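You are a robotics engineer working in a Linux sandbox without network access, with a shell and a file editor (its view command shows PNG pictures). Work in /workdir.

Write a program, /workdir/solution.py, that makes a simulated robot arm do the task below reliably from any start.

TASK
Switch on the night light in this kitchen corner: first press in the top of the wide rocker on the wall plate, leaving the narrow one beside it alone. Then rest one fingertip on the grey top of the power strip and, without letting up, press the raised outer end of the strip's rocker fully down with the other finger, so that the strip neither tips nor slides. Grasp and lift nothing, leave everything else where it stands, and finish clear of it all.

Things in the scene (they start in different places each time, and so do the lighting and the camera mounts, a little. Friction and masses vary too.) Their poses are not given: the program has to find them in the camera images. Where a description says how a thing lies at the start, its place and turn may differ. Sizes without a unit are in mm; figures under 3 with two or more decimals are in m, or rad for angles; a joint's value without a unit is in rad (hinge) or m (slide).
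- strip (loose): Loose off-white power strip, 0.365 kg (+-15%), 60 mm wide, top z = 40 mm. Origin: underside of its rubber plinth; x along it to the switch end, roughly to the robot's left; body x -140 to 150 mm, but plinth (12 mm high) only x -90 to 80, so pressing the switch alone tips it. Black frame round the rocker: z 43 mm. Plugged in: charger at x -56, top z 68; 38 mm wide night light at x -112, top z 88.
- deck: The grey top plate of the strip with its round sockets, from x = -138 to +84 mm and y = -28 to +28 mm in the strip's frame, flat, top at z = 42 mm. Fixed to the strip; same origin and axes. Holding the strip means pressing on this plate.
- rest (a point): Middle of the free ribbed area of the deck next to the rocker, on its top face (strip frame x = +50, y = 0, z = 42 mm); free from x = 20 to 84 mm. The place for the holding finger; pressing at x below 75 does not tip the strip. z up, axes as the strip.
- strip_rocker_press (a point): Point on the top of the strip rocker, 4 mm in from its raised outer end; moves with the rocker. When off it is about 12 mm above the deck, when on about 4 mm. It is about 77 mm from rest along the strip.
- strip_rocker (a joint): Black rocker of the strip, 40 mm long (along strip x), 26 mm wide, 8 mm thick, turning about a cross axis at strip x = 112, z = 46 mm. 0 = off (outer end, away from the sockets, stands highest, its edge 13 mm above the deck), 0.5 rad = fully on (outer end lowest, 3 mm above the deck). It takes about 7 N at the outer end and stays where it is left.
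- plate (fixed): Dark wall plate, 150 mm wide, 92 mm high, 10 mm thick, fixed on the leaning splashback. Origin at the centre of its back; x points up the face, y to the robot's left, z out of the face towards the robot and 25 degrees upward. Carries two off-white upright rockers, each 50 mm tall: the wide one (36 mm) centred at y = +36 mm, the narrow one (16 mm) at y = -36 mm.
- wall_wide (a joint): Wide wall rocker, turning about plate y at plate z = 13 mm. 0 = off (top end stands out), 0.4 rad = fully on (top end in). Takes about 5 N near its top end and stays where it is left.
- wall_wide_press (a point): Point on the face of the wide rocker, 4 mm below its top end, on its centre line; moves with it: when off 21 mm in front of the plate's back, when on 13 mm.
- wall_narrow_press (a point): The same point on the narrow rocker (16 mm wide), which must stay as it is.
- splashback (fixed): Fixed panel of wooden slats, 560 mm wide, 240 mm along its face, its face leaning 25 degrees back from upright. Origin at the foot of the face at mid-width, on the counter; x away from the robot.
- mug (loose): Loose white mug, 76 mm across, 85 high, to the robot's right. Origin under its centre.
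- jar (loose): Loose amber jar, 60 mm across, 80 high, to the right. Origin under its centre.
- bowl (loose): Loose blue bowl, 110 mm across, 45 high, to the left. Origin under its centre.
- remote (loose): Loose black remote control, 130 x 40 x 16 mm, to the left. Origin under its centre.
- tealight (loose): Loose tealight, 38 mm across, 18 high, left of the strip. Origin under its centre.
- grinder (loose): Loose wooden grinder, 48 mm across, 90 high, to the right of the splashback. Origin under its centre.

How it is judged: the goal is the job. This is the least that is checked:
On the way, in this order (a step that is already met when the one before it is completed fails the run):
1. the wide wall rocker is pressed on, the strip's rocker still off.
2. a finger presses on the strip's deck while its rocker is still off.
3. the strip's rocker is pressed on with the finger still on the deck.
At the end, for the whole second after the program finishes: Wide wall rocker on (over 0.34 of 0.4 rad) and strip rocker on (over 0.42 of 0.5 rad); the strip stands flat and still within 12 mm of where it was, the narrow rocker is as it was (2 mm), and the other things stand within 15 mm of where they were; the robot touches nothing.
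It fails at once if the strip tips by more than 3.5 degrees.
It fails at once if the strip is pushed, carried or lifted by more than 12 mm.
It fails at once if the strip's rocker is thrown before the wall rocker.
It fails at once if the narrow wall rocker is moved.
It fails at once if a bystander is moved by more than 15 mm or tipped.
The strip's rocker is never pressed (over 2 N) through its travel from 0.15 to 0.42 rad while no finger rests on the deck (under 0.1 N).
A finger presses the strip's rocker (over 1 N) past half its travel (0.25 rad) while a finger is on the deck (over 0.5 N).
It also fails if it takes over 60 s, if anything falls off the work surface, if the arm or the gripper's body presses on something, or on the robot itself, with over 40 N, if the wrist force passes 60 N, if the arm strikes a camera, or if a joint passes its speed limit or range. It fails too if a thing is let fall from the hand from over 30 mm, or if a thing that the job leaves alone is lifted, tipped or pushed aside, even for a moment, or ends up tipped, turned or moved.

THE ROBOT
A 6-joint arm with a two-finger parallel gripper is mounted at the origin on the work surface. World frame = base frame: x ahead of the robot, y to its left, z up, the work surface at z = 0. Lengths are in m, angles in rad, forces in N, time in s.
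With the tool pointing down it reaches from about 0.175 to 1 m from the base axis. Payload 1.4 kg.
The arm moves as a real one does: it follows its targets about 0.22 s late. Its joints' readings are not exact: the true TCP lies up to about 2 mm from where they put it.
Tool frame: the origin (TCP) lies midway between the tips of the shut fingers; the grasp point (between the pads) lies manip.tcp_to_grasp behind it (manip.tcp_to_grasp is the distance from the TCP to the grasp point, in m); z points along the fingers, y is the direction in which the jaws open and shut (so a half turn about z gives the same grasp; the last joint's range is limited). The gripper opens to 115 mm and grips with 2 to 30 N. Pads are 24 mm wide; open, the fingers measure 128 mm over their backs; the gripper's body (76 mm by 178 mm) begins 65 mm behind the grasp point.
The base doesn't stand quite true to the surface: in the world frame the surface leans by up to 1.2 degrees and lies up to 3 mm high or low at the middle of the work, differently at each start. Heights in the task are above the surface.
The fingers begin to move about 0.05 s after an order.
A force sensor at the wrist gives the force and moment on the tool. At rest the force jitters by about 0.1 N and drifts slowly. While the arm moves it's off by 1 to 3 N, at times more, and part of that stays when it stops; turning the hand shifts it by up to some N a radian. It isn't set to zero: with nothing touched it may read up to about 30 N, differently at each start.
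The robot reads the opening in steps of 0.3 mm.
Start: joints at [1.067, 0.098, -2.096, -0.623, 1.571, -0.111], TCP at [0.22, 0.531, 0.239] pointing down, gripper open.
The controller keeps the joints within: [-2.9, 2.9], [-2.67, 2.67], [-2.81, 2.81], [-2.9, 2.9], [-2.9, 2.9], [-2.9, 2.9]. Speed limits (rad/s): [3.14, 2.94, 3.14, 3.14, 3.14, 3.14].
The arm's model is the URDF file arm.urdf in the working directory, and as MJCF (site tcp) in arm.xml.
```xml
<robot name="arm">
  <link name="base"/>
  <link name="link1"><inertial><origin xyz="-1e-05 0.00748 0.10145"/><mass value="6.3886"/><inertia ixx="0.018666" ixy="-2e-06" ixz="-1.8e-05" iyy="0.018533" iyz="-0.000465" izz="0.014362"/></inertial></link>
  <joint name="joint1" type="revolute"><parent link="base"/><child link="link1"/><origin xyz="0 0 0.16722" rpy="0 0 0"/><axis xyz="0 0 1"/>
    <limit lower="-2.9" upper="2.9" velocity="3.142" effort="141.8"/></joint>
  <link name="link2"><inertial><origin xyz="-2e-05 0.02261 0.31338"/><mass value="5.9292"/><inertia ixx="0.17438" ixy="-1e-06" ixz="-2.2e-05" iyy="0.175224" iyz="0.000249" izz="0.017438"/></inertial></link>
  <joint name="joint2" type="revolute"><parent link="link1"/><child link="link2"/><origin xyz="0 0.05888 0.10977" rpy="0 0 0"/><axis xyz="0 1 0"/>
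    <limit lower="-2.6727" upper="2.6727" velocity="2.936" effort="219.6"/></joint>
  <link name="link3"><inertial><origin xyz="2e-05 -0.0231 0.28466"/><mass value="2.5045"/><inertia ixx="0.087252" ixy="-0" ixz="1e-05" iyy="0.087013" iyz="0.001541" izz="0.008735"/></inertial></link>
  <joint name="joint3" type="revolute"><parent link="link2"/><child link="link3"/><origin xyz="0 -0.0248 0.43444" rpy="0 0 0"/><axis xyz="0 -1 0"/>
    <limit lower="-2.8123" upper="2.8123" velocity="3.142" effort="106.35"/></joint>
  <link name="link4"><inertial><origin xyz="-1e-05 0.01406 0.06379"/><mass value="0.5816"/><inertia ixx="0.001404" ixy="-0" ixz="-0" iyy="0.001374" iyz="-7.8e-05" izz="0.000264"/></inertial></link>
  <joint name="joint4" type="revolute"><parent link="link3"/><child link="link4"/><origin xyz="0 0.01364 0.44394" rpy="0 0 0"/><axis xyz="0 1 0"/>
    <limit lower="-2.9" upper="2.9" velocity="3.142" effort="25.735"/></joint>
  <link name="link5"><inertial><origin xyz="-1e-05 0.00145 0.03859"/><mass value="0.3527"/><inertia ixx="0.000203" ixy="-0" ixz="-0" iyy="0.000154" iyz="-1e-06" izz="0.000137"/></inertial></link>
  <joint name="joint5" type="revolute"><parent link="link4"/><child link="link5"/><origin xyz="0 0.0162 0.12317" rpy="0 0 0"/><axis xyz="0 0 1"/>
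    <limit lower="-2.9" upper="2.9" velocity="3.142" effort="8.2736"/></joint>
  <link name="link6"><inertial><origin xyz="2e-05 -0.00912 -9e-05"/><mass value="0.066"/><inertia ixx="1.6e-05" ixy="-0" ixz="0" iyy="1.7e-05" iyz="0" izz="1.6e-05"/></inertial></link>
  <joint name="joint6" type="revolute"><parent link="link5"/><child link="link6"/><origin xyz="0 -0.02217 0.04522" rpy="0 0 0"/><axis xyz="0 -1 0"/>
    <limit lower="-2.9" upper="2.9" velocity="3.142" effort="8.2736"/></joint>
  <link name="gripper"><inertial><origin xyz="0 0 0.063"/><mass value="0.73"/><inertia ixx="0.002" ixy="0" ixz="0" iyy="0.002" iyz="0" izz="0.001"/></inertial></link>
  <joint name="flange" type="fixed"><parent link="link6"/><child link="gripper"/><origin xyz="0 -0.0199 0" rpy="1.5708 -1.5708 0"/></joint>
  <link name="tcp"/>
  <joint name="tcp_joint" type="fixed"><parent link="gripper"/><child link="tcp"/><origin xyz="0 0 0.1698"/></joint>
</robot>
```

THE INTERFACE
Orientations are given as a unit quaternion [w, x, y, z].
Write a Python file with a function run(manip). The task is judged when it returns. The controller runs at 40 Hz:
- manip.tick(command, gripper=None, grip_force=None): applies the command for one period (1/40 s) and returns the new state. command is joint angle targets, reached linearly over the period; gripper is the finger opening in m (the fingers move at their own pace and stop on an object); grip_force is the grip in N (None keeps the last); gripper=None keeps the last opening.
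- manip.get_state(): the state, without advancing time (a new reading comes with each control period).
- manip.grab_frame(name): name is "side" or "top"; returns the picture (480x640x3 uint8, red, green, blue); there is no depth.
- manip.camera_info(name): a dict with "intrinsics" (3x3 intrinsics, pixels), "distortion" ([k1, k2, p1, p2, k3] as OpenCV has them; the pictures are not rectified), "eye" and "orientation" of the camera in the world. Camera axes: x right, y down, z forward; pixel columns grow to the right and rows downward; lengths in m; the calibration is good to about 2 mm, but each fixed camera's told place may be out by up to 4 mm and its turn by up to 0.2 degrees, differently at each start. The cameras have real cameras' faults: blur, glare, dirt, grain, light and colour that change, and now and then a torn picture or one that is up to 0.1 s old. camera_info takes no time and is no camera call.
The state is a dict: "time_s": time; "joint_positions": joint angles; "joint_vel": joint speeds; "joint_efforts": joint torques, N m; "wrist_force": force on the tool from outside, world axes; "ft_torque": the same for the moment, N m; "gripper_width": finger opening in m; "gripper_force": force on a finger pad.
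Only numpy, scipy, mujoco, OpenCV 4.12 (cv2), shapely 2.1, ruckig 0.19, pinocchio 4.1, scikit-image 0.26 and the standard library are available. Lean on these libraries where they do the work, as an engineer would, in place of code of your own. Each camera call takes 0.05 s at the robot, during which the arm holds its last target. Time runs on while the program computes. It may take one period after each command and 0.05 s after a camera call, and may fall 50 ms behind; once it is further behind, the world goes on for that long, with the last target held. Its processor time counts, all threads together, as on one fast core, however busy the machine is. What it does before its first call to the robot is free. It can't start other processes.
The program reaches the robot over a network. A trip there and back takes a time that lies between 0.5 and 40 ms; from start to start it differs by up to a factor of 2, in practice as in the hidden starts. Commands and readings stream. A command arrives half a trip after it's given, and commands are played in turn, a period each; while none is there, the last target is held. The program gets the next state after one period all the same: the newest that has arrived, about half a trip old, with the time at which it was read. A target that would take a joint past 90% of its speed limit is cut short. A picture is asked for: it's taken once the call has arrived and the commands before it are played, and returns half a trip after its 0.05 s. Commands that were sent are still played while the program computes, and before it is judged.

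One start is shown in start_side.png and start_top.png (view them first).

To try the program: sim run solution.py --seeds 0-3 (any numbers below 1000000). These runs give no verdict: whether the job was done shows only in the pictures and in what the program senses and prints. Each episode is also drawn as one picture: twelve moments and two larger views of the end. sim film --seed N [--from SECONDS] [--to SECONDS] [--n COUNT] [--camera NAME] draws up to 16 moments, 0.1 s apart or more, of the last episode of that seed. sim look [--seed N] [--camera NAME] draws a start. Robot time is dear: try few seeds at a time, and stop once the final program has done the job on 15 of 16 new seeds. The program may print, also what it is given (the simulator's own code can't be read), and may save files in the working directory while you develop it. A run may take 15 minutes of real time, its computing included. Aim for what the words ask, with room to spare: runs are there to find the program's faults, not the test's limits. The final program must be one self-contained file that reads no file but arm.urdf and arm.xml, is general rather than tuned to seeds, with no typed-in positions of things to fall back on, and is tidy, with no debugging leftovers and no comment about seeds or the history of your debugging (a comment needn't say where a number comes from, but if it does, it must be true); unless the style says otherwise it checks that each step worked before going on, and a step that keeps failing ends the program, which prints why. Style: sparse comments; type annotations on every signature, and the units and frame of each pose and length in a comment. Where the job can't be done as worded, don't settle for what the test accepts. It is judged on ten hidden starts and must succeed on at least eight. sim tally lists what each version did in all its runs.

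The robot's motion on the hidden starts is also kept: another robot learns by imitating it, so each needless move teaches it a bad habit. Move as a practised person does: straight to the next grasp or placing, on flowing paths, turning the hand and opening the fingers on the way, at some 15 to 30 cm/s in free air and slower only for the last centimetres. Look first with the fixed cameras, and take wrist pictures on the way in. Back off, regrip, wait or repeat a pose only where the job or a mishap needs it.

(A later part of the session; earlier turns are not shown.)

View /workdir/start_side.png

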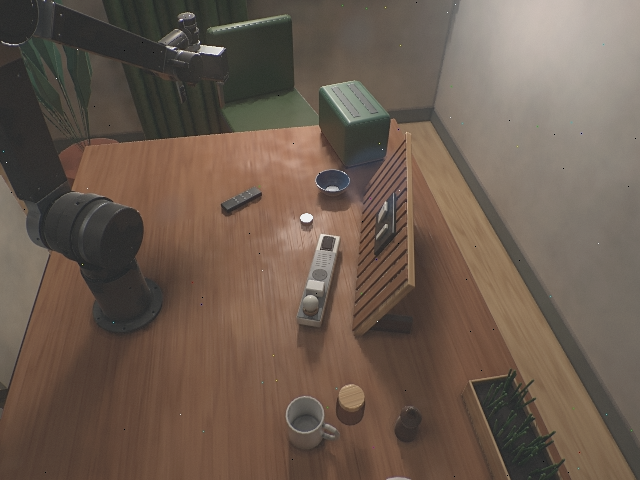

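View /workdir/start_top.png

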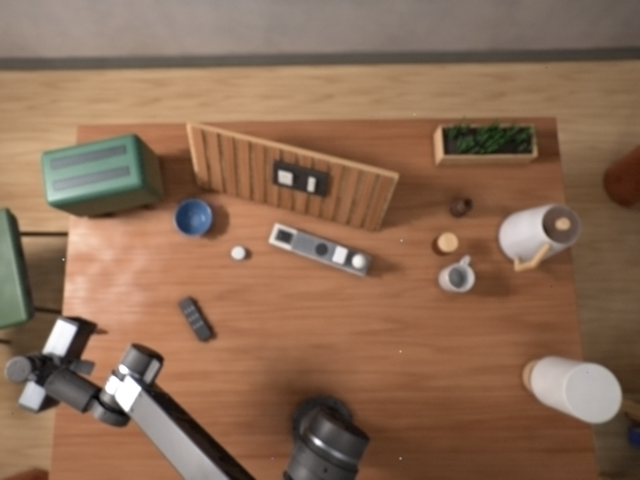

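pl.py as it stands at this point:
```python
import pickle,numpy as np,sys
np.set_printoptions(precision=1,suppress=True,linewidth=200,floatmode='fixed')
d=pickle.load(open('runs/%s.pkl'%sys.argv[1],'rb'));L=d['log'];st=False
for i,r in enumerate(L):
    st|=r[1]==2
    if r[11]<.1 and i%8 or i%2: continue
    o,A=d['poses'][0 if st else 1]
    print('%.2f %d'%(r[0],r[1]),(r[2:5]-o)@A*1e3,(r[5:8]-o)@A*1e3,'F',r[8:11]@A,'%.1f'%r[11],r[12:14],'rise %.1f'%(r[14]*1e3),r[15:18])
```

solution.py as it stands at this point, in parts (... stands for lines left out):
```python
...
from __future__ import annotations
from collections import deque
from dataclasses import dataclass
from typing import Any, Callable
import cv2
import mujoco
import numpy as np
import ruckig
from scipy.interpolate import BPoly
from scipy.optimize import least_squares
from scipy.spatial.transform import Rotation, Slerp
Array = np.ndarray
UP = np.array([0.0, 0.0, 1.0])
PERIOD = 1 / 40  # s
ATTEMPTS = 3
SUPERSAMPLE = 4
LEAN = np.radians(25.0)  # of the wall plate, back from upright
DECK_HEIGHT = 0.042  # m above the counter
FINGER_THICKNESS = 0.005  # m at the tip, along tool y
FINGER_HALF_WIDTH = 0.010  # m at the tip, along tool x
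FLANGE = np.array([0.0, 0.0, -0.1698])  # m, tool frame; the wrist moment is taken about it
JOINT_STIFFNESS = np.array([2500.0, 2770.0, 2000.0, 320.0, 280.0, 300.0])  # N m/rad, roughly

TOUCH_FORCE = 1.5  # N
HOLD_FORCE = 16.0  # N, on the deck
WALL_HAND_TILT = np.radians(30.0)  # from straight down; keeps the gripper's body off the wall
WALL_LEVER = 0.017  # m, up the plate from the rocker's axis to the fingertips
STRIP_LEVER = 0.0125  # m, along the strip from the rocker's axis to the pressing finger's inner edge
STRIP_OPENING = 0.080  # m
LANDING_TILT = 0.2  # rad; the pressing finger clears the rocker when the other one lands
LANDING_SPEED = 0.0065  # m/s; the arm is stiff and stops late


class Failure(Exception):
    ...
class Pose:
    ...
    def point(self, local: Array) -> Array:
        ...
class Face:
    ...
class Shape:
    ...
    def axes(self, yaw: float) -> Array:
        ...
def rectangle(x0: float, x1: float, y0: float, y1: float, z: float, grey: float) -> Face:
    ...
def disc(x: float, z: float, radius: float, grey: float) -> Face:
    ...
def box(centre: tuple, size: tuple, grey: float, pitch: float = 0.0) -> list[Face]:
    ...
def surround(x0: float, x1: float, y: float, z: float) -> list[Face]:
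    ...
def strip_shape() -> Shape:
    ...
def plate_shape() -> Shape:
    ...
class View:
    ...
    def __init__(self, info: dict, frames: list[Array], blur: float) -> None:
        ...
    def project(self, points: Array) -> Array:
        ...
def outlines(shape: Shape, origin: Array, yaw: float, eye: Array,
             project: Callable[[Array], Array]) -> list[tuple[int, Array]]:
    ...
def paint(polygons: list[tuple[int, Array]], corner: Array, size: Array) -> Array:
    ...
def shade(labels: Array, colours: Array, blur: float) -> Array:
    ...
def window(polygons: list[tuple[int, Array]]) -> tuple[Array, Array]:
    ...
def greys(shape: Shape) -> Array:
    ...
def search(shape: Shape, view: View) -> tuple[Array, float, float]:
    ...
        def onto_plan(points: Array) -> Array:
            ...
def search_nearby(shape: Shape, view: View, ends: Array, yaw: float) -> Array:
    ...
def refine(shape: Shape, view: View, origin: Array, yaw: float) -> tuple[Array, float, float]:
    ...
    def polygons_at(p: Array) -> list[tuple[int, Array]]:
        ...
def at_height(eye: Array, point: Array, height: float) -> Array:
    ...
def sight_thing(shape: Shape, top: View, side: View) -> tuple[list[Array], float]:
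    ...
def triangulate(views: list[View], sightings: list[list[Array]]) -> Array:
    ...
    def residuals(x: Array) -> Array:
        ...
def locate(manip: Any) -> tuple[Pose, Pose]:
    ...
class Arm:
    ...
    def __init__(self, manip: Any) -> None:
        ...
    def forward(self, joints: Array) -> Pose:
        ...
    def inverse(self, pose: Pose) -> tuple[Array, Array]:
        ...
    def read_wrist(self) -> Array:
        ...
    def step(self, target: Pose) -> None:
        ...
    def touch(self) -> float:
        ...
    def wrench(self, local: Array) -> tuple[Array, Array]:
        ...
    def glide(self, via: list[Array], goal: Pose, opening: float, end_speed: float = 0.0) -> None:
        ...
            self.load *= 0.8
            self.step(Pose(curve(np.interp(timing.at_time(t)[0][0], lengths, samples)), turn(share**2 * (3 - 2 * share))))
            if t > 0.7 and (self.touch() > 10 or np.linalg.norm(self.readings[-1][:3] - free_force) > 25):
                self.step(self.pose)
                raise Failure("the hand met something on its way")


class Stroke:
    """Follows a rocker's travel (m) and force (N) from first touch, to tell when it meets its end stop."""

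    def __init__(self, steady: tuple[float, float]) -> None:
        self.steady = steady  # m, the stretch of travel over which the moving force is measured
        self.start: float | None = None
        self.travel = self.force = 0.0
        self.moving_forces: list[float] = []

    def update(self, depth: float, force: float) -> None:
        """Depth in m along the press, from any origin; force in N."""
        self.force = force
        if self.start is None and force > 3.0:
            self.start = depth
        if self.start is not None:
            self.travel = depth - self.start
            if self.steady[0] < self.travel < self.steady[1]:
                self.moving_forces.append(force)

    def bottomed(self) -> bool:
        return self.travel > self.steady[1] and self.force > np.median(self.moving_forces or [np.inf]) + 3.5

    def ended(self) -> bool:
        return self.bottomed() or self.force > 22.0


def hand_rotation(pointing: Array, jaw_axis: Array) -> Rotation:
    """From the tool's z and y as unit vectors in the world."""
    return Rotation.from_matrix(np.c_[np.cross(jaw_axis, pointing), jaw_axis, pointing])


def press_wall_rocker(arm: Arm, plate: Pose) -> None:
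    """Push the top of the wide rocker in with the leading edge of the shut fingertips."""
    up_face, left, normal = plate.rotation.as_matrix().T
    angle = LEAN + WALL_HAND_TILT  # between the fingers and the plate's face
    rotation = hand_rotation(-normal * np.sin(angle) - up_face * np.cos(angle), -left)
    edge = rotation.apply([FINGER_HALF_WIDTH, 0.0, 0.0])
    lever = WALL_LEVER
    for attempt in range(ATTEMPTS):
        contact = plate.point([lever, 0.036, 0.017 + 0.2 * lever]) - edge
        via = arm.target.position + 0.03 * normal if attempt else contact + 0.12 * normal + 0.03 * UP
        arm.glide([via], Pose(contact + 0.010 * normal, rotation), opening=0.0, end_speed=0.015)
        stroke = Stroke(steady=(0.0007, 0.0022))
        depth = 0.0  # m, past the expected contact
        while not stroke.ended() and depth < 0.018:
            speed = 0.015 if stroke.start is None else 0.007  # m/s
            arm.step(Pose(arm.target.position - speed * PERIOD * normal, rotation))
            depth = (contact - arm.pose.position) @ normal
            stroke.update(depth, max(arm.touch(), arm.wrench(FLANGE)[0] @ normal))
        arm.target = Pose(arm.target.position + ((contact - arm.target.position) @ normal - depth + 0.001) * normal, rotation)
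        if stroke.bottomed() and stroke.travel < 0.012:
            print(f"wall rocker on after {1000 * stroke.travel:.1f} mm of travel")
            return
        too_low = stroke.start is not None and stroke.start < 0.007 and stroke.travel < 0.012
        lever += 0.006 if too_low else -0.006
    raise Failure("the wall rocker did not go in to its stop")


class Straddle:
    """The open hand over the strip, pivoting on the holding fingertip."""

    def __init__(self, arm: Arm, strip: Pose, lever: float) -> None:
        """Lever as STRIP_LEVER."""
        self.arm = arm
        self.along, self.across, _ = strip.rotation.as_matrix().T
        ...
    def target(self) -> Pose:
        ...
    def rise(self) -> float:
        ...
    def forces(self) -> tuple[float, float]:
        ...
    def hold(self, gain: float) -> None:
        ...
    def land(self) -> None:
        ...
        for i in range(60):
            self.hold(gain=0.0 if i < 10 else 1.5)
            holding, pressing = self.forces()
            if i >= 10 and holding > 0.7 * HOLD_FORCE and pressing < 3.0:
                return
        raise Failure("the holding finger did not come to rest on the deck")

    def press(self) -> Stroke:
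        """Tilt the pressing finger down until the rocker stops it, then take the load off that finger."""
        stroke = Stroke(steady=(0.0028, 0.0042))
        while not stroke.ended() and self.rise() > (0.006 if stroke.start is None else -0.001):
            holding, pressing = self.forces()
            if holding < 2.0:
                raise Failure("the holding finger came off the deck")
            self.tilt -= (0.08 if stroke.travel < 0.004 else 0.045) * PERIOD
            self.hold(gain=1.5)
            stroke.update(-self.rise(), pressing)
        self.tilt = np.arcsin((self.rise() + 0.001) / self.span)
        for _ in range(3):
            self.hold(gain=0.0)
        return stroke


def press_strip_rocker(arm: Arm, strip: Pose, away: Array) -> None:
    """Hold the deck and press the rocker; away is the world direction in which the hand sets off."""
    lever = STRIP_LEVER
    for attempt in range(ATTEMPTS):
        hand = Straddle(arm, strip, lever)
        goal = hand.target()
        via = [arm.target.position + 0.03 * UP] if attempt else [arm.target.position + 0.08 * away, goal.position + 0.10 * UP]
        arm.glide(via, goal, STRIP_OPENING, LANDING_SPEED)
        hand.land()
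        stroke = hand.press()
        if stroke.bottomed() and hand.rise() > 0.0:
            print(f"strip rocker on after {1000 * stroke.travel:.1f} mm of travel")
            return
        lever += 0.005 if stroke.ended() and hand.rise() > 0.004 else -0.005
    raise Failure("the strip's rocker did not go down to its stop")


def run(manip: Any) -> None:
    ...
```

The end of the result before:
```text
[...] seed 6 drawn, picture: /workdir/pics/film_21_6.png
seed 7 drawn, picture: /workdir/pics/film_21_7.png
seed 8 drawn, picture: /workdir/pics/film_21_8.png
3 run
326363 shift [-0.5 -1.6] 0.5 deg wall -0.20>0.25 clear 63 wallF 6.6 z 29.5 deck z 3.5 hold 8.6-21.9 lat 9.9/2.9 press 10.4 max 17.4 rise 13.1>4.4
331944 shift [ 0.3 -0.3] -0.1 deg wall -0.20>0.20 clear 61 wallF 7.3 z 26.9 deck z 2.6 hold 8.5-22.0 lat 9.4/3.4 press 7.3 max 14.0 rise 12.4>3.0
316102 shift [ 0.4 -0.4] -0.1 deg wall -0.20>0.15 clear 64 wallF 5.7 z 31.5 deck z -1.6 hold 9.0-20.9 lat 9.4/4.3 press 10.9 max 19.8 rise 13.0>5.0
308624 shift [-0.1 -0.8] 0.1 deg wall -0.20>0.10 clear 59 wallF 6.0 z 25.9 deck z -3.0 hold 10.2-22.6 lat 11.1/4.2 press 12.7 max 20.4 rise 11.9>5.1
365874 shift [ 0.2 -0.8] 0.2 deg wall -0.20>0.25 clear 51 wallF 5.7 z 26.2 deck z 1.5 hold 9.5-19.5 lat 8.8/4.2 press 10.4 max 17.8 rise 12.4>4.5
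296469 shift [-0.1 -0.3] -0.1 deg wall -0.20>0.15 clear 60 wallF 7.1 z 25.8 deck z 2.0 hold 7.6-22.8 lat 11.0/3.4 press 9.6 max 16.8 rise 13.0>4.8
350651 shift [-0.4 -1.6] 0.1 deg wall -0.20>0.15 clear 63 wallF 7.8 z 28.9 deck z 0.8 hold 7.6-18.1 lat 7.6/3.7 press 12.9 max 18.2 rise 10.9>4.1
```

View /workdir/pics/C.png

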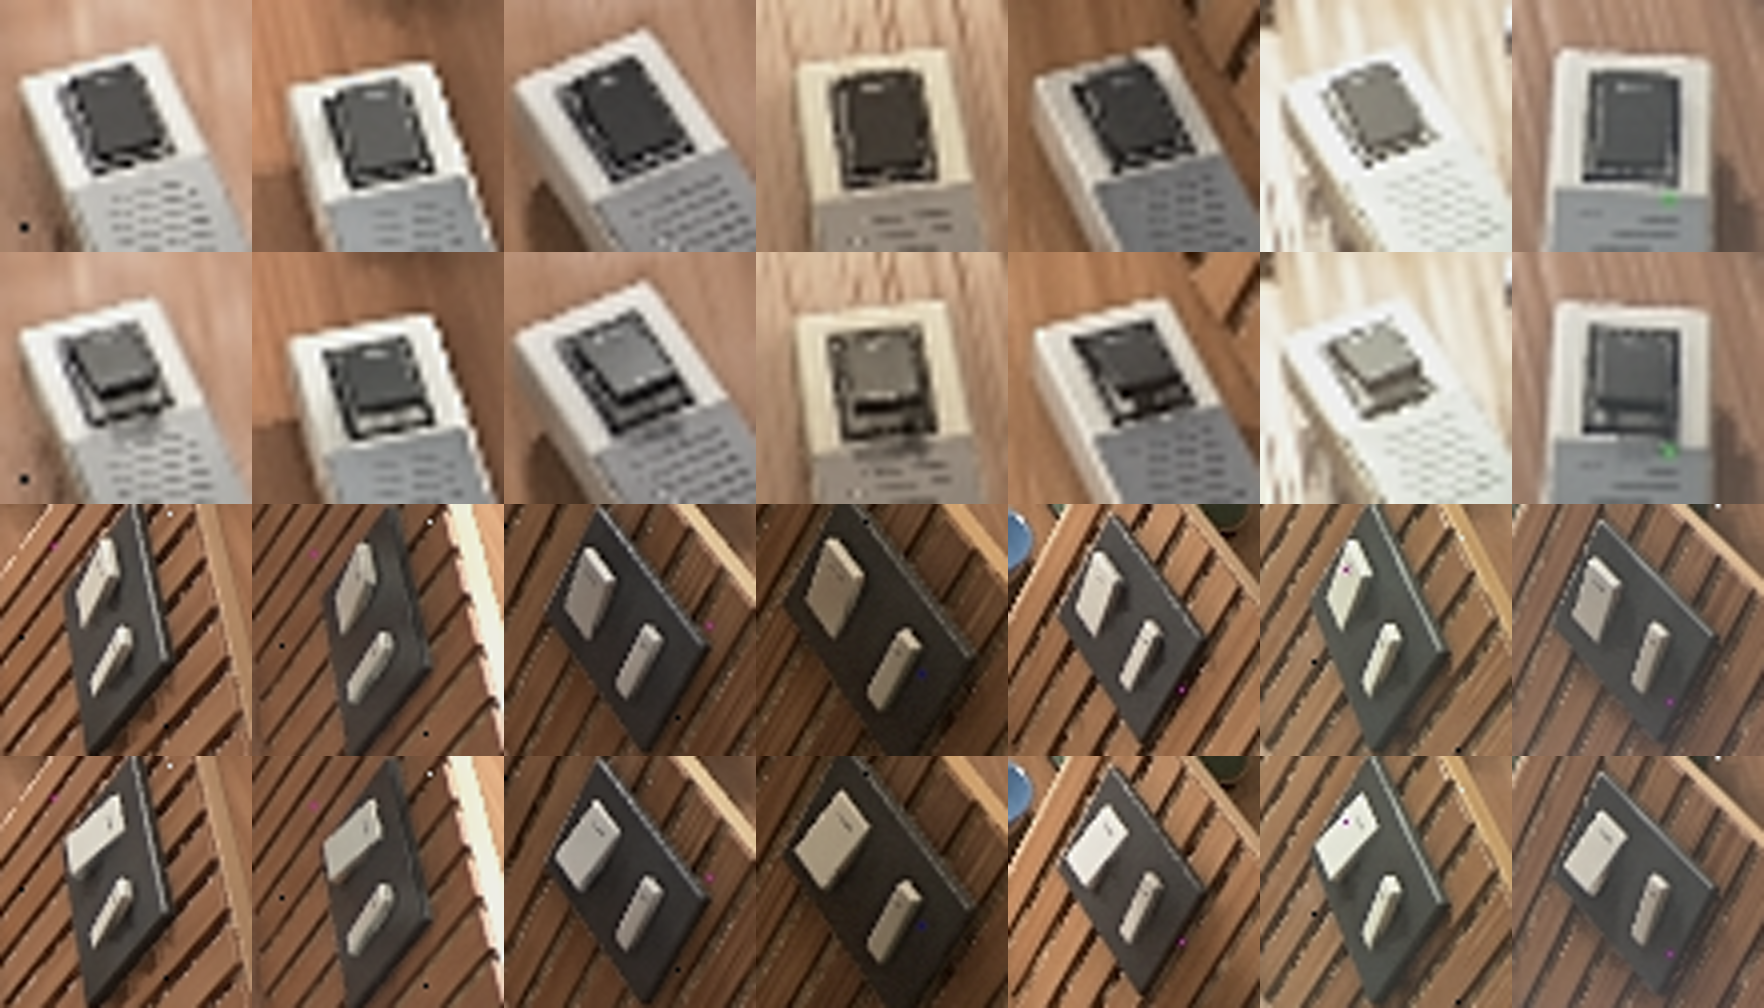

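```bash
cd /workdir; python - <<'E'
s=open('solution.py').read()
a=s.index("class Stroke");b=s.index("def hand_rotation")
s=s[:a]+'''class Stroke:
    """Follows a rocker's travel and force, to tell when it meets its end stop."""

    def __init__(self, least_travel: float, start: float | None) -> None:
        """Both in m along the press; start is the depth of first touch, if an earlier try found it."""
        self.least_travel, self.start = least_travel, start
        self.travel = self.force = 0.0  # m, N
        self.history: list[tuple[float, float]] = []

    def update(self, depth: float, force: float) -> None:
        """Depth in m along the press, from a fixed origin; force in N."""
        self.force = force
        if self.start is None and force > 3.0:
            self.start = depth
        if self.start is not None:
            self.travel = depth - self.start
        if force > 3.0:
            self.history.append((self.travel, force))

    def bottomed(self) -> bool:
        """Far enough in, and the force has risen sharply over what it took to move the rocker."""
        if self.force > PRESS_LIMIT and self.travel > 1.4 * self.least_travel:
            return True
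        moving = [force for travel, force in self.history if 0.0006 < self.travel - travel < 0.002]
        return (self.travel > self.least_travel and bool(moving) and self.travel - self.history[0][0] > 0.0015
                and self.force > np.median(moving) + 3.5)

    def ended(self) -> bool:
        return self.bottomed() or self.force > PRESS_LIMIT


'''+s[b:]
s=s.replace("HOLD_FORCE = 16.0","PRESS_LIMIT = 22.0  # N, on a rocker\nHOLD_FORCE = 16.0").replace("WALL_LEVER = 0.017","WALL_LEVER = 0.016")
a=s.index("    lever = WALL_LEVER");b=s.index("class Straddle")
s=s[:a]+'''    lever, first_touch = WALL_LEVER, None
    for attempt in range(ATTEMPTS):
        contact = plate.point([lever, 0.036, 0.017 + 0.2 * lever]) - edge  # m, world, TCP at first touch
        via = arm.target.position + 0.02 * normal if attempt else contact + 0.12 * normal + 0.03 * UP
        arm.glide([via], Pose(contact + 0.010 * normal, rotation), opening=0.0, end_speed=0.015)
        stroke = Stroke(0.003, first_touch)
        depth = 0.0  # m, past the expected contact
        while not stroke.ended() and depth < 0.017:
            speed = 0.007 if stroke.history else 0.015  # m/s
            arm.step(Pose(arm.target.position - speed * PERIOD * normal, rotation))
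            depth = (contact - arm.pose.position) @ normal
            stroke.update(depth, max(arm.touch(), arm.wrench(FLANGE)[0] @ normal))
        lead = (arm.pose.position - arm.target.position) @ normal  # m, by which the target runs ahead of the arm
        arm.target = Pose(arm.target.position + (lead + 0.001) * normal, rotation)
        if stroke.bottomed():
            print(f"wall rocker on after {1000 * stroke.travel:.1f} mm of travel")
            return
        on_rocker = stroke.start is not None and stroke.start < 0.007
        lever += 0.009 if on_rocker else -0.009
        first_touch = stroke.start if on_rocker else None
    raise Failure("the wall rocker did not go in to its stop")


'''+s[b:]
s=s.replace("def press(self) -> Stroke:","def press(self, stroke: Stroke) -> None:").replace("        stroke = Stroke(steady=(0.0028, 0.0042))\n","").replace("            self.hold(gain=0.0)\n        return stroke\n","            self.hold(gain=0.0)\n")
s=s.replace("    lever = STRIP_LEVER\n","    lever, first_touch = STRIP_LEVER, None\n")
s=s.replace('''        stroke = hand.press()
        if stroke.bottomed() and hand.rise() > 0.0:''','''        stroke = Stroke(0.0042, first_touch)
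        hand.press(stroke)
        if stroke.bottomed() and 0.0 < hand.rise() < 0.0085:''')
s=s.replace("        lever += 0.005 if stroke.ended() and hand.rise() > 0.004 else -0.005\n","""        too_near_axis = stroke.ended() and hand.rise() > 0.004
        lever += 0.006 if too_near_axis else -0.006
        first_touch = stroke.start
""")
open('solution.py','w').write(s)
E
t(){ (cat solution.py harness.py; echo "_G['off']=$2") > t$3.py; sim run t$3.py --seeds $1 > o$3.txt; cp runs/$(grep key o$3.txt | awk '{print $2}').pkl runs/T$3.pkl; cat o$3.txt; }
t 1 "[[.0018,0,0],[.006,0,0]]" a; t 1 "[[.005,0,0],[0,0,0]]" b; t 3 "[[-.005,0,0],[-.016,0,0]]" c; OMP_NUM_THREADS=1 python chk.py Ta Tb Tc; python pl.py Tc | awk 'NR%2' | tail -n +8
```

View /workdir/pics/C.png

```text
seed 1: ran (15.52 s, 0.12 s of it while the program computed)
  peaks (forces smoothed over 0.04 s; joint_speed as a share of its limit): {'wrist_N': 32.35, 'joint_speed': 0.19}
  printed:
    wall rocker on after 8.6 mm of travel
    strip rocker on after 9.6 mm of travel
    key 331944
seed 1 drawn, picture: /workdir/pics/film_22_1.png
1 run
seed 1: ran (18.89 s, 0.14 s of it while the program computed)
  peaks (forces smoothed over 0.04 s; joint_speed as a share of its limit): {'wrist_N': 32.52, 'joint_speed': 0.2}
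  printed:
    wall rocker on after 6.6 mm of travel
    strip rocker on after 8.8 mm of travel
    key 331944
seed 1 drawn, picture: /workdir/pics/film_23_1.png
1 run
seed 3: ran (21.73 s, 0.14 s of it while the program computed)
  peaks (forces smoothed over 0.04 s; joint_speed as a share of its limit): {'wrist_N': 38.94, 'joint_speed': 0.3}
  printed:
    wall rocker on after 4.8 mm of travel
    strip rocker on after 5.5 mm of travel
    key 308624
seed 3 drawn, picture: /workdir/pics/film_24_3.png
1 run
Ta shift [ 0.3 -0.3] -0.1 deg wall -0.20>0.20 clear 60 wallF 5.5 z 27.6 deck z 2.7 hold 8.7-21.9 lat 9.1/3.7 press 7.0 max 12.1 rise 12.0>2.3
Tb shift [ 0.3 -0.3] -0.1 deg wall -0.20>0.15 clear 61 wallF 7.8 z 26.7 deck z 2.6 hold 10.2-22.1 lat 9.2/6.2 press 8.3 max 13.5 rise 12.3>3.4
Tc shift [-0.6 -0.8] 0.3 deg wall -0.20>0.10 clear 60 wallF 11.4 z 22.0 deck z -3.0 hold 9.4-22.3 lat 10.9/7.1 press 12.6 max 22.6 rise 10.8>5.1
3.40 0 [-5.8 37.3 47.1] [ 1.4 62.4 82.7] F [-0.5  0.1  0.5] 0.0 [0.0 0.0] rise 0.0 [0.0 0.0 0.0]
3.80 1 [-8.2 36.0 33.7] [-7.6 36.1 40.7] F [0.0 0.3 0.0] 0.0 [0.0 0.0] rise 0.0 [0.0 0.0 0.0]
4.20 1 [-8.2 36.0 27.7] [-7.6 36.1 31.7] F [-0.0  0.0 -0.3] 0.0 [0.0 0.0] rise 0.0 [0.0 0.0 0.0]
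4.60 1 [-8.2 36.0 21.7] [-8.2 36.0 25.3] F [ 0.0  0.0 -0.1] 0.0 [0.0 0.0] rise 0.0 [0.0 0.0 0.0]
4.85 1 [-8.2 36.0 18.1] [-8.2 35.9 21.7] F [0.3 1.0 6.5] 11.8 [0.0 0.0] rise 0.0 [0.0 0.0 0.0]
4.95 0 [-8.2 36.0 22.3] [-8.3 35.9 21.2] F [ 3.5  3.1 25.2] 27.1 [0.0 0.0] rise 0.0 [0.0 0.0 0.0]
5.05 0 [-8.2 36.0 23.3] [-8.3 35.8 21.0] F [ 5.6  4.5 37.7] 36.3 [0.0 0.0] rise 0.0 [0.0 0.0 0.0]
5.15 0 [-8.0 36.0 27.6] [-8.3 36.0 21.5] F [ 4.0  1.8 25.5] 18.4 [0.0 0.0] rise 0.0 [0.0 0.0 0.0]
5.25 0 [-6.8 36.0 34.2] [-8.2 36.1 22.4] F [ 0.6 -1.0  4.4] 0.4 [0.0 0.0] rise 0.0 [0.0 0.0 0.0]
5.60 1 [ 0.8 36.0 36.2] [-1.8 36.3 37.1] F [ 0.2 -0.2 -0.2] 0.0 [0.0 0.0] rise 0.0 [0.0 0.0 0.0]
6.00 1 [ 0.8 36.0 30.2] [ 0.7 35.6 33.8] F [-0.0 -0.1 -0.1] 0.0 [0.0 0.0] rise 0.0 [0.0 0.0 0.0]
6.40 1 [ 0.8 36.0 24.2] [ 0.7 36.0 27.8] F [-0.1  0.1 -0.3] 0.0 [0.0 0.0] rise 0.0 [0.0 0.0 0.0]
6.65 1 [ 0.8 36.0 20.5] [ 0.7 36.0 24.1] F [0.4 0.4 1.1] 3.9 [0.0 0.0] rise 0.0 [0.0 0.0 0.0]
6.75 1 [ 0.8 36.0 19.8] [ 1.0 35.9 23.0] F [ 2.5  1.7 11.9] 11.7 [0.0 0.0] rise 0.0 [0.0 0.0 0.0]
6.85 1 [ 0.8 36.0 19.1] [ 1.6 35.9 21.8] F [ 3.3  1.7 12.3] 12.0 [0.0 0.0] rise 0.0 [0.0 0.0 0.0]
6.95 1 [ 0.8 36.0 18.4] [ 2.0 35.9 20.6] F [ 3.7  2.0 11.1] 11.2 [0.0 0.0] rise 0.0 [0.0 0.0 0.0]
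7.05 1 [ 0.8 36.0 17.7] [ 2.2 35.9 19.7] F [ 4.1  1.6 10.2] 10.8 [0.0 0.0] rise 0.0 [0.0 0.0 0.0]
7.15 1 [ 0.8 36.0 17.0] [ 2.3 35.9 19.0] F [ 4.2  1.9 11.2] 15.0 [0.0 0.0] rise 0.0 [0.0 0.0 0.0]
7.25 0 [ 0.8 36.0 20.5] [ 2.3 35.9 18.7] F [ 5.7  3.1 20.9] 23.2 [0.0 0.0] rise 0.0 [0.0 0.0 0.0]
7.35 0 [ 0.8 36.0 23.8] [ 2.3 35.9 18.8] F [ 5.7  2.5 20.3] 19.0 [0.0 0.0] rise 0.0 [0.0 0.0 0.0]
7.45 0 [ 0.3 36.0 32.4] [ 2.3 36.0 19.5] F [3.3 0.1 5.8] 2.5 [0.0 0.0] rise 0.0 [0.0 0.0 0.0]
7.80 0 [-26.0  36.7  99.6] [-5.5 36.5 50.8] F [ 0.0 -0.4  0.6] 0.0 [0.0 0.0] rise 0.0 [0.0 0.0 0.0]
8.20 0 [-119.5   37.9  121.1] [-61.2  36.4 118.3] F [-0.8 -0.2  0.4] 0.0 [0.0 0.0] rise 0.0 [0.0 0.0 0.0]
8.60 0 [-147.1   37.9  110.8] [-136.2   38.2  114.5] F [-0.1  0.4 -0.4] 0.0 [0.0 0.0] rise 0.0 [0.0 0.0 0.0]
9.00 2 [-33.4  -0.0  13.3] [-33.3  -0.1  15.9] F [-0.0 -0.3  0.1] 0.0 [0.0 0.1] rise 16.8 [0.0 0.0 0.0]
9.40 2 [-33.4  -0.0  10.7] [-33.4  -0.0  12.4] F [ 0.1  0.1 -0.0] 0.0 [ 0.2 -0.2] rise 16.9 [0.0 0.0 0.0]
9.80 2 [-33.4  -0.0   8.1] [-33.4   0.0   9.7] F [ 0.1 -0.1  0.1] 0.0 [ 0.3 -0.2] rise 16.9 [0.0 0.0 0.0]
10.20 2 [-33.4  -0.0   5.5] [-33.4  -0.0   7.1] F [-0.1  0.1  0.1] 0.0 [-0.3  0.4] rise 16.9 [0.0 0.0 0.0]
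10.45 2 [-33.4  -0.0   6.1] [-33.4  -0.2   5.7] F [1.5 3.7 6.3] 10.1 [6.1 0.2] rise 16.9 [0.0 0.0 0.0]
10.55 2 [-33.4  -0.0   6.1] [-33.5  -0.3   5.5] F [ 4.3 10.0 18.3] 19.3 [17.4  0.9] rise 16.8 [0.0 0.0 0.0]
10.65 2 [-33.4  -0.0   6.1] [-33.5  -0.2   5.5] F [ 3.5  8.6 22.8] 23.8 [21.8  1.0] rise 16.9 [0.0 0.0 0.0]
10.75 3 [-33.3  -0.0   5.8] [-33.5  -0.1   5.5] F [ 2.3  4.8 21.7] 21.3 [21.0  0.7] rise 16.9 [ 1.1 -0.5 -0.9]
10.85 3 [-33.3  -0.0   5.4] [-33.5  -0.1   5.5] F [ 2.6  3.2 20.7] 20.8 [20.1  0.6] rise 16.9 [ 1.7 -0.8 -1.6]
10.95 3 [-33.2  -0.0   5.1] [-33.5  -0.1   5.5] F [ 3.6  1.0 17.0] 14.7 [16.1  0.9] rise 16.6 [ 2.1 -1.3 -2.0]
11.05 3 [-33.1  -0.0   4.7] [-33.4  -0.1   5.2] F [ 3.1 -0.5 12.3] 12.2 [11.7  0.7] rise 16.1 [ 2.1 -1.8 -1.7]
11.15 3 [-33.1  -0.0   4.4] [-33.3  -0.1   4.9] F [ 2.8 -0.7 12.7] 13.2 [12.3  0.4] rise 15.5 [ 2.0 -2.3 -1.1]
11.25 3 [-33.0  -0.0   4.0] [-33.3  -0.1   4.5] F [ 2.6 -0.3 13.6] 13.6 [13.5  0.1] rise 14.9 [ 1.9 -2.7 -0.6]
11.35 3 [-33.0  -0.0   3.7] [-33.2  -0.1   4.2] F [ 1.9 -0.2 13.4] 13.7 [13.0  0.4] rise 14.2 [ 1.9 -3.0 -0.2]
11.45 3 [-32.9  -0.0   3.3] [-33.1  -0.1   3.8] F [ 1.5 -0.1 13.7] 14.1 [13.6  0.1] rise 13.6 [ 1.8 -3.3  0.2]
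11.55 3 [-32.9  -0.0   3.0] [-33.0  -0.1   3.4] F [ 1.3  0.0 14.2] 14.5 [14.2  0.0] rise 12.9 [ 1.8 -3.5  0.5]
11.65 3 [-32.8  -0.0   2.6] [-33.0  -0.1   3.1] F [ 0.8 -0.2 14.4] 14.8 [14.2  0.3] rise 12.2 [ 1.8 -3.7  0.8]
11.75 3 [-32.8  -0.0   2.2] [-32.9  -0.1   2.7] F [ 0.8  0.0 14.7] 15.0 [14.9 -0.1] rise 11.6 [ 1.8 -3.8  1.0]
11.85 3 [-32.8  -0.0   1.9] [-32.9  -0.1   2.3] F [ 0.2  0.7 15.8] 17.7 [14.1  1.7] rise 10.9 [ 1.8 -3.9  1.2]
11.95 3 [-32.7  -0.0   1.5] [-32.7  -0.2   2.2] F [-0.9  3.9 22.4] 23.0 [ 9.8 12.6] rise 10.3 [ 2.1 -3.8  1.8]
12.05 3 [-32.7  -0.0   1.2] [-32.5  -0.2   1.9] F [-0.1  4.5 26.1] 26.9 [ 9.7 16.4] rise 9.7 [ 2.7 -3.7  2.7]
12.15 3 [-32.7  -0.0   0.8] [-32.3  -0.2   1.6] F [ 1.0  5.7 32.6] 32.4 [12.2 20.4] rise 9.1 [ 3.5 -3.8  3.6]
12.25 3 [-32.6  -0.0   0.5] [-32.0  -0.2   1.2] F [ 1.9  5.5 35.2] 34.6 [13.0 22.2] rise 8.5 [ 4.4 -4.0  4.1]
12.35 0 [-32.8  -0.0   2.1] [-31.8  -0.2   0.7] F [ 2.3  4.5 36.1] 37.2 [14.0 22.2] rise 7.8 [ 4.4 -4.0  4.1]
12.45 0 [-32.8  -0.0   3.1] [-32.0  -0.1   0.7] F [ 0.9  3.7 38.5] 38.0 [23.2 15.3] rise 8.2 [ 4.4 -4.0  4.1]
12.55 0 [-32.7  -0.0   7.4] [-32.3  -0.0   1.2] F [ 2.3 -0.5 24.1] 19.7 [22.9  1.2] rise 8.9 [ 4.4 -4.0  4.1]
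12.65 0 [-32.4   0.0  14.7] [-32.3   0.6   1.7] F [ 0.1 -4.0  5.1] 2.6 [5.0 0.2] rise 9.4 [ 4.4 -4.0  4.1]
13.00 2 [-27.4  -0.0  15.8] [-30.0  -0.4  18.7] F [ 0.2 -0.2  0.5] 0.0 [ 0.7 -0.2] rise 14.2 [0.0 0.0 0.0]
13.40 2 [-27.4  -0.0  13.2] [-27.2   0.6  14.1] F [ 0.1 -0.2  0.2] 0.0 [ 0.4 -0.2] rise 16.9 [0.0 0.0 0.0]
13.80 2 [-27.4  -0.0  10.6] [-27.3   0.1  12.0] F [-0.1  0.1  0.3] 0.0 [0.1 0.2] rise 16.9 [0.0 0.0 0.0]
14.20 2 [-27.4  -0.0   8.0] [-27.4   0.1   9.5] F [-0.1 -0.2 -0.1] 0.0 [-0.3  0.2] rise 16.9 [0.0 0.0 0.0]
14.60 2 [-27.4  -0.0   5.4] [-27.4   0.0   6.9] F [-0.1  0.1  0.0] 0.0 [-0.2  0.3] rise 16.9 [0.0 0.0 0.0]
14.80 2 [-27.4  -0.0   6.2] [-27.4  -0.1   5.8] F [1.1 2.5 4.8] 8.1 [ 4.8 -0.0] rise 16.9 [0.0 0.0 0.0]
14.90 2 [-27.4  -0.0   6.2] [-27.4  -0.2   5.6] F [ 3.2  9.1 16.9] 18.0 [15.7  1.2] rise 16.9 [0.0 0.0 0.0]
15.00 2 [-27.4  -0.0   6.2] [-27.4  -0.1   5.5] F [ 2.6  8.1 21.8] 22.7 [20.9  1.0] rise 16.9 [0.0 0.0 0.0]
15.10 3 [-27.3  -0.0   5.9] [-27.4  -0.1   5.5] F [ 1.2  5.1 21.5] 20.9 [20.4  1.1] rise 16.9 [ 1.1 -0.3 -0.7]
15.20 3 [-27.3  -0.0   5.6] [-27.4  -0.1   5.6] F [ 1.6  3.1 20.3] 20.3 [19.5  0.8] rise 16.9 [ 1.7 -0.5 -1.3]
15.30 3 [-27.2  -0.0   5.2] [-27.5  -0.0   5.5] F [ 2.7  0.9 16.8] 14.5 [15.5  1.3] rise 16.7 [ 2.0 -0.8 -1.7]
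15.40 3 [-27.1  -0.0   4.8] [-27.4  -0.0   5.3] F [ 2.9 -0.7 12.1] 12.1 [11.6  0.5] rise 16.2 [ 2.0 -1.3 -1.3]
15.50 3 [-27.1  -0.0   4.5] [-27.3  -0.0   4.9] F [ 2.4 -0.7 12.9] 13.0 [12.1  0.7] rise 15.5 [ 1.9 -1.7 -0.7]
15.60 3 [-27.0  -0.0   4.1] [-27.2  -0.0   4.6] F [ 2.0 -0.7 13.0] 13.4 [12.3  0.7] rise 14.9 [ 1.8 -2.0 -0.1]
15.70 3 [-27.0  -0.0   3.8] [-27.2  -0.0   4.2] F [ 1.8 -1.1 13.9] 13.7 [13.4  0.5] rise 14.2 [ 1.7 -2.3  0.3]
15.80 3 [-26.9  -0.0   3.4] [-27.1  -0.0   3.8] F [ 1.3 -0.7 14.1] 14.2 [13.4  0.6] rise 13.6 [ 1.5 -2.5  0.8]
15.90 3 [-26.9  -0.0   3.1] [-27.0  -0.0   3.5] F [ 0.9 -0.3 14.4] 14.6 [13.6  0.8] rise 12.9 [ 1.4 -2.7  1.2]
16.00 3 [-26.8  -0.0   2.7] [-27.0   0.0   3.1] F [ 0.6 -0.5 15.0] 15.0 [13.9  1.1] rise 12.3 [ 1.4 -2.8  1.5]
16.10 3 [-26.8  -0.0   2.4] [-26.9   0.0   2.7] F [ 0.6  0.3 14.9] 15.5 [14.5  0.3] rise 11.6 [ 1.4 -2.9  1.8]
16.20 3 [-26.8  -0.0   2.0] [-26.9   0.0   2.4] F [ 0.4  0.1 15.8] 15.9 [15.0  0.8] rise 10.9 [ 1.4 -2.9  2.0]
16.30 3 [-26.7  -0.0   1.6] [-26.9  -0.0   2.0] F [ 0.3  0.1 16.4] 15.9 [15.6  0.8] rise 10.2 [ 1.4 -3.0  2.1]
16.40 3 [-26.7  -0.0   1.3] [-26.8   0.0   1.6] F [ 0.1  0.3 16.3] 16.2 [15.4  0.9] rise 9.6 [ 1.4 -3.0  2.2]
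16.50 3 [-26.7  -0.0   0.9] [-26.8   0.0   1.3] F [ 0.2  0.4 16.4] 16.3 [15.9  0.6] rise 8.9 [ 1.5 -3.0  2.2]
16.60 3 [-26.6  -0.0   0.6] [-26.7   0.0   0.9] F [ 0.2  0.3 16.6] 16.6 [16.2  0.4] rise 8.2 [ 1.5 -3.1  2.3]
16.70 3 [-26.6  -0.0   0.2] [-26.6  -0.1   0.6] F [-1.5  2.7 20.4] 20.2 [11.3  9.1] rise 7.6 [ 1.7 -3.0  2.4]
16.80 3 [-26.6  -0.0  -0.2] [-26.6  -0.0   0.3] F [-1.3  1.9 20.0] 20.6 [ 9.8 10.2] rise 6.9 [ 2.1 -2.8  3.3]
16.90 3 [-26.6  -0.0  -0.4] [-26.6  -0.0  -0.2] F [ 0.1  1.9 23.7] 25.3 [13.9  9.9] rise 6.3 [ 2.4 -2.7  4.0]
17.00 3 [-26.6  -0.0  -0.6] [-26.5  -0.0  -0.6] F [ 0.8  2.1 27.4] 28.0 [17.1 10.3] rise 5.6 [ 2.7 -2.7  4.1]
17.10 3 [-26.5  -0.0  -0.8] [-26.4  -0.1  -0.8] F [ 0.8  4.1 33.2] 34.2 [17.2 16.0] rise 5.1 [ 3.0 -2.9  3.9]
17.20 0 [-26.6  -0.0   0.5] [-26.2  -0.1  -0.9] F [ 1.3  4.9 36.0] 36.9 [17.2 18.8] rise 4.7 [ 3.0 -2.9  3.9]
17.30 0 [-26.6  -0.0   1.4] [-26.4  -0.1  -0.8] F [-1.5  5.3 37.9] 36.9 [19.6 18.3] rise 5.0 [ 3.0 -2.9  3.9]
17.40 0 [-26.6  -0.0   5.8] [-26.6   0.0  -0.5] F [-1.0 -0.0 22.9] 17.9 [15.4  7.4] rise 5.6 [ 3.0 -2.9  3.9]
17.50 0 [-26.6  -0.0  15.8] [-26.4   0.7  -0.0] F [-1.1 -3.5  4.2] 2.0 [ 4.3 -0.2] rise 6.0 [ 3.0 -2.9  3.9]
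17.80 0 [-26.6  -0.0  61.8] [-26.2   1.5  24.2] F [ 0.2 -0.2  0.1] 0.0 [ 0.6 -0.5] rise 6.2 [ 3.0 -2.9  3.9]
```

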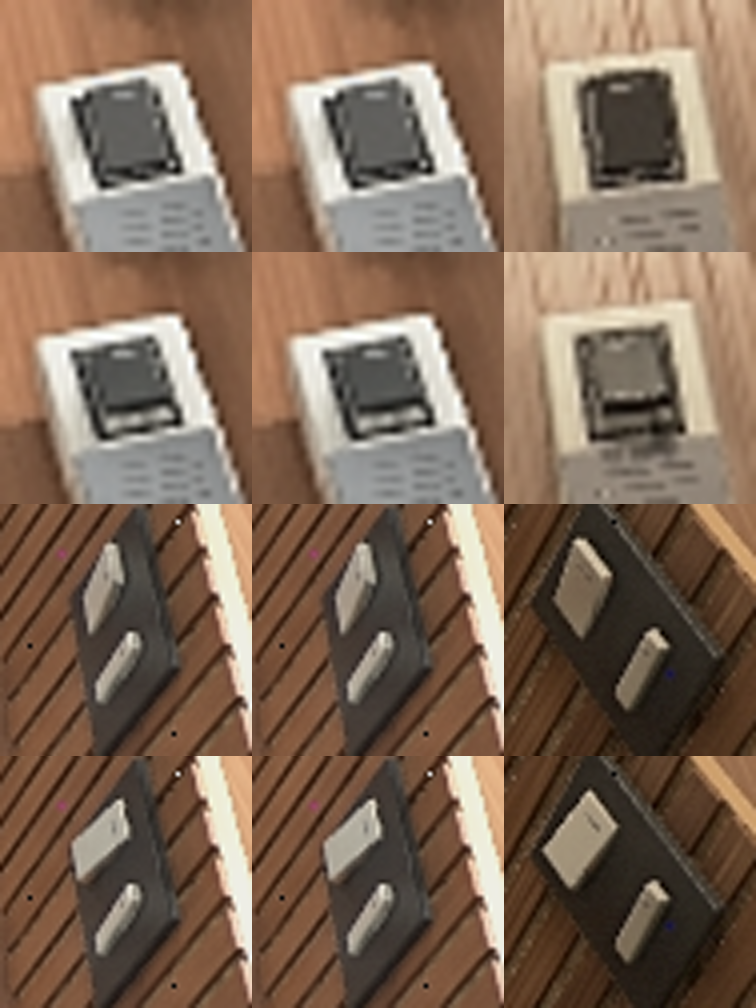

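```bash
cd /workdir; sed -i 's/Stroke(0.0042, first_touch)/Stroke(0.0048, first_touch)/; s/1.4 \* self.least_travel/1.2 * self.least_travel/; s/STRIP_LEVER = 0.0125/STRIP_LEVER = 0.0135/' solution.py
cat > mg.py <<'E'
import pickle,glob
from solution import *
import solution as S
np.set_printoptions(precision=2,suppress=True,linewidth=200)
for f in sorted(glob.glob('runs/*.pkl')):
    L=pickle.load(open(f,'rb'))['log'];P=L[L[:,1]==3]
    if 'Tc' in f or 'Tb' in f: continue
    hz=(P[:,5:8]+Rotation.from_quat(P[:,18:22]).apply([0,.045,0]))[:,2]
    st=Stroke(.0048,None);ex=[]
    for r in P:
        st.update(-r[14],r[13]);m=[f for t,f in st.history if .0006<st.travel-t<.002]
        if st.travel>.0048: ex.append(st.force-np.median(m))
    print(f,'holder z range mm %.2f'%(np.ptp(hz)*1e3),'max excess before stop %.1f'%max(ex[:-9]),np.array(ex[-9:]))
mt=cv2.matchTemplate;rec=[]
def spy(*a,**k):
    r=mt(*a,**k);rec.append(np.nan_to_num(r,posinf=0));return r
cv2.matchTemplate=spy
def second(r,at,d):
    r=r.copy();cv2.circle(r,at,d,-1,-1);return r.max()
for f in sorted(glob.glob('data/*.pkl')):
    d=pickle.load(open(f,'rb'));top=View(d['top_info'],d['top'][:3],1.6); side=View(d['side_info'],d['side'][:3],1.0);o=[]
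    for sh in(strip_shape(),plate_shape()):
        rec.clear();sight_thing(sh,top,side);T=rec[:-1];k=np.argmax([r.max() for r in T])
        o+=[T[k].max(),max(second(r,cv2.minMaxLoc(r)[3],8) if abs(i-k)<5 else r.max() for i,r in enumerate(T)),rec[-1].max(),second(rec[-1],cv2.minMaxLoc(rec[-1])[3],5)]
    print(np.array(o))
E
OMP_NUM_THREADS=1 python mg.py
```

```text
runs/296469.pkl holder z range mm 0.26 max excess before stop 0.5 [1.96 2.93 3.73 4.56 5.38 6.45 7.1  7.54 7.98]
runs/308624.pkl holder z range mm 0.31 max excess before stop -0.3 [-0.26  0.13  0.97  2.47  4.36  6.14  7.5   8.31  8.83]
runs/316102.pkl holder z range mm 0.28 max excess before stop -0.2 [0.76 2.58 4.27 5.76 6.8  7.49 8.07 8.75 9.55]
runs/326363.pkl holder z range mm 0.31 max excess before stop 0.3 [0.64 2.1  3.68 4.89 5.6  6.33 7.22 7.89 8.6 ]
runs/326542.pkl holder z range mm 0.27 max excess before stop -0.2 [0.46 1.89 3.83 4.9  5.53 5.8  6.2  6.79 7.43]
runs/331944.pkl holder z range mm 0.28 max excess before stop 0.2 [-0.7   0.06  1.01  2.54  3.75  4.55  5.01  5.61  6.28]
runs/350651.pkl holder z range mm 0.28 max excess before stop -0.0 [1.43 2.77 3.9  4.88 5.35 5.7  5.94 6.28 6.56]
runs/365874.pkl holder z range mm 0.29 max excess before stop 0.3 [2.23 3.99 4.91 5.69 6.28 6.83 7.47 8.04 8.74]
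runs/Ta.pkl holder z range mm 0.28 max excess before stop 0.2 [-0.42  0.61  1.89  2.99  3.91  4.64  5.2   5.81  6.41]
[0.79 0.53 0.57 0.28 0.92 0.73 0.85 0.67]
[0.85 0.51 0.58 0.25 0.92 0.73 0.92 0.65]
[0.79 0.53 0.69 0.33 0.93 0.69 0.78 0.6 ]
[0.83 0.5  0.78 0.39 0.93 0.74 0.91 0.66]
[0.77 0.53 0.48 0.18 0.91 0.69 0.87 0.63]
[0.8  0.51 0.66 0.35 0.92 0.72 0.92 0.74]
[0.79 0.51 0.7  0.4  0.92 0.74 0.87 0.66]
[0.81 0.52 0.72 0.36 0.89 0.73 0.87 0.67]
[0.9  0.54 0.81 0.43 0.91 0.74 0.88 0.63]
[0.77 0.5  0.41 0.15 0.92 0.75 0.86 0.64]
[0.86 0.51 0.7  0.38 0.88 0.75 0.87 0.62]
[0.78 0.5  0.7  0.35 0.93 0.73 0.85 0.6 ]
```

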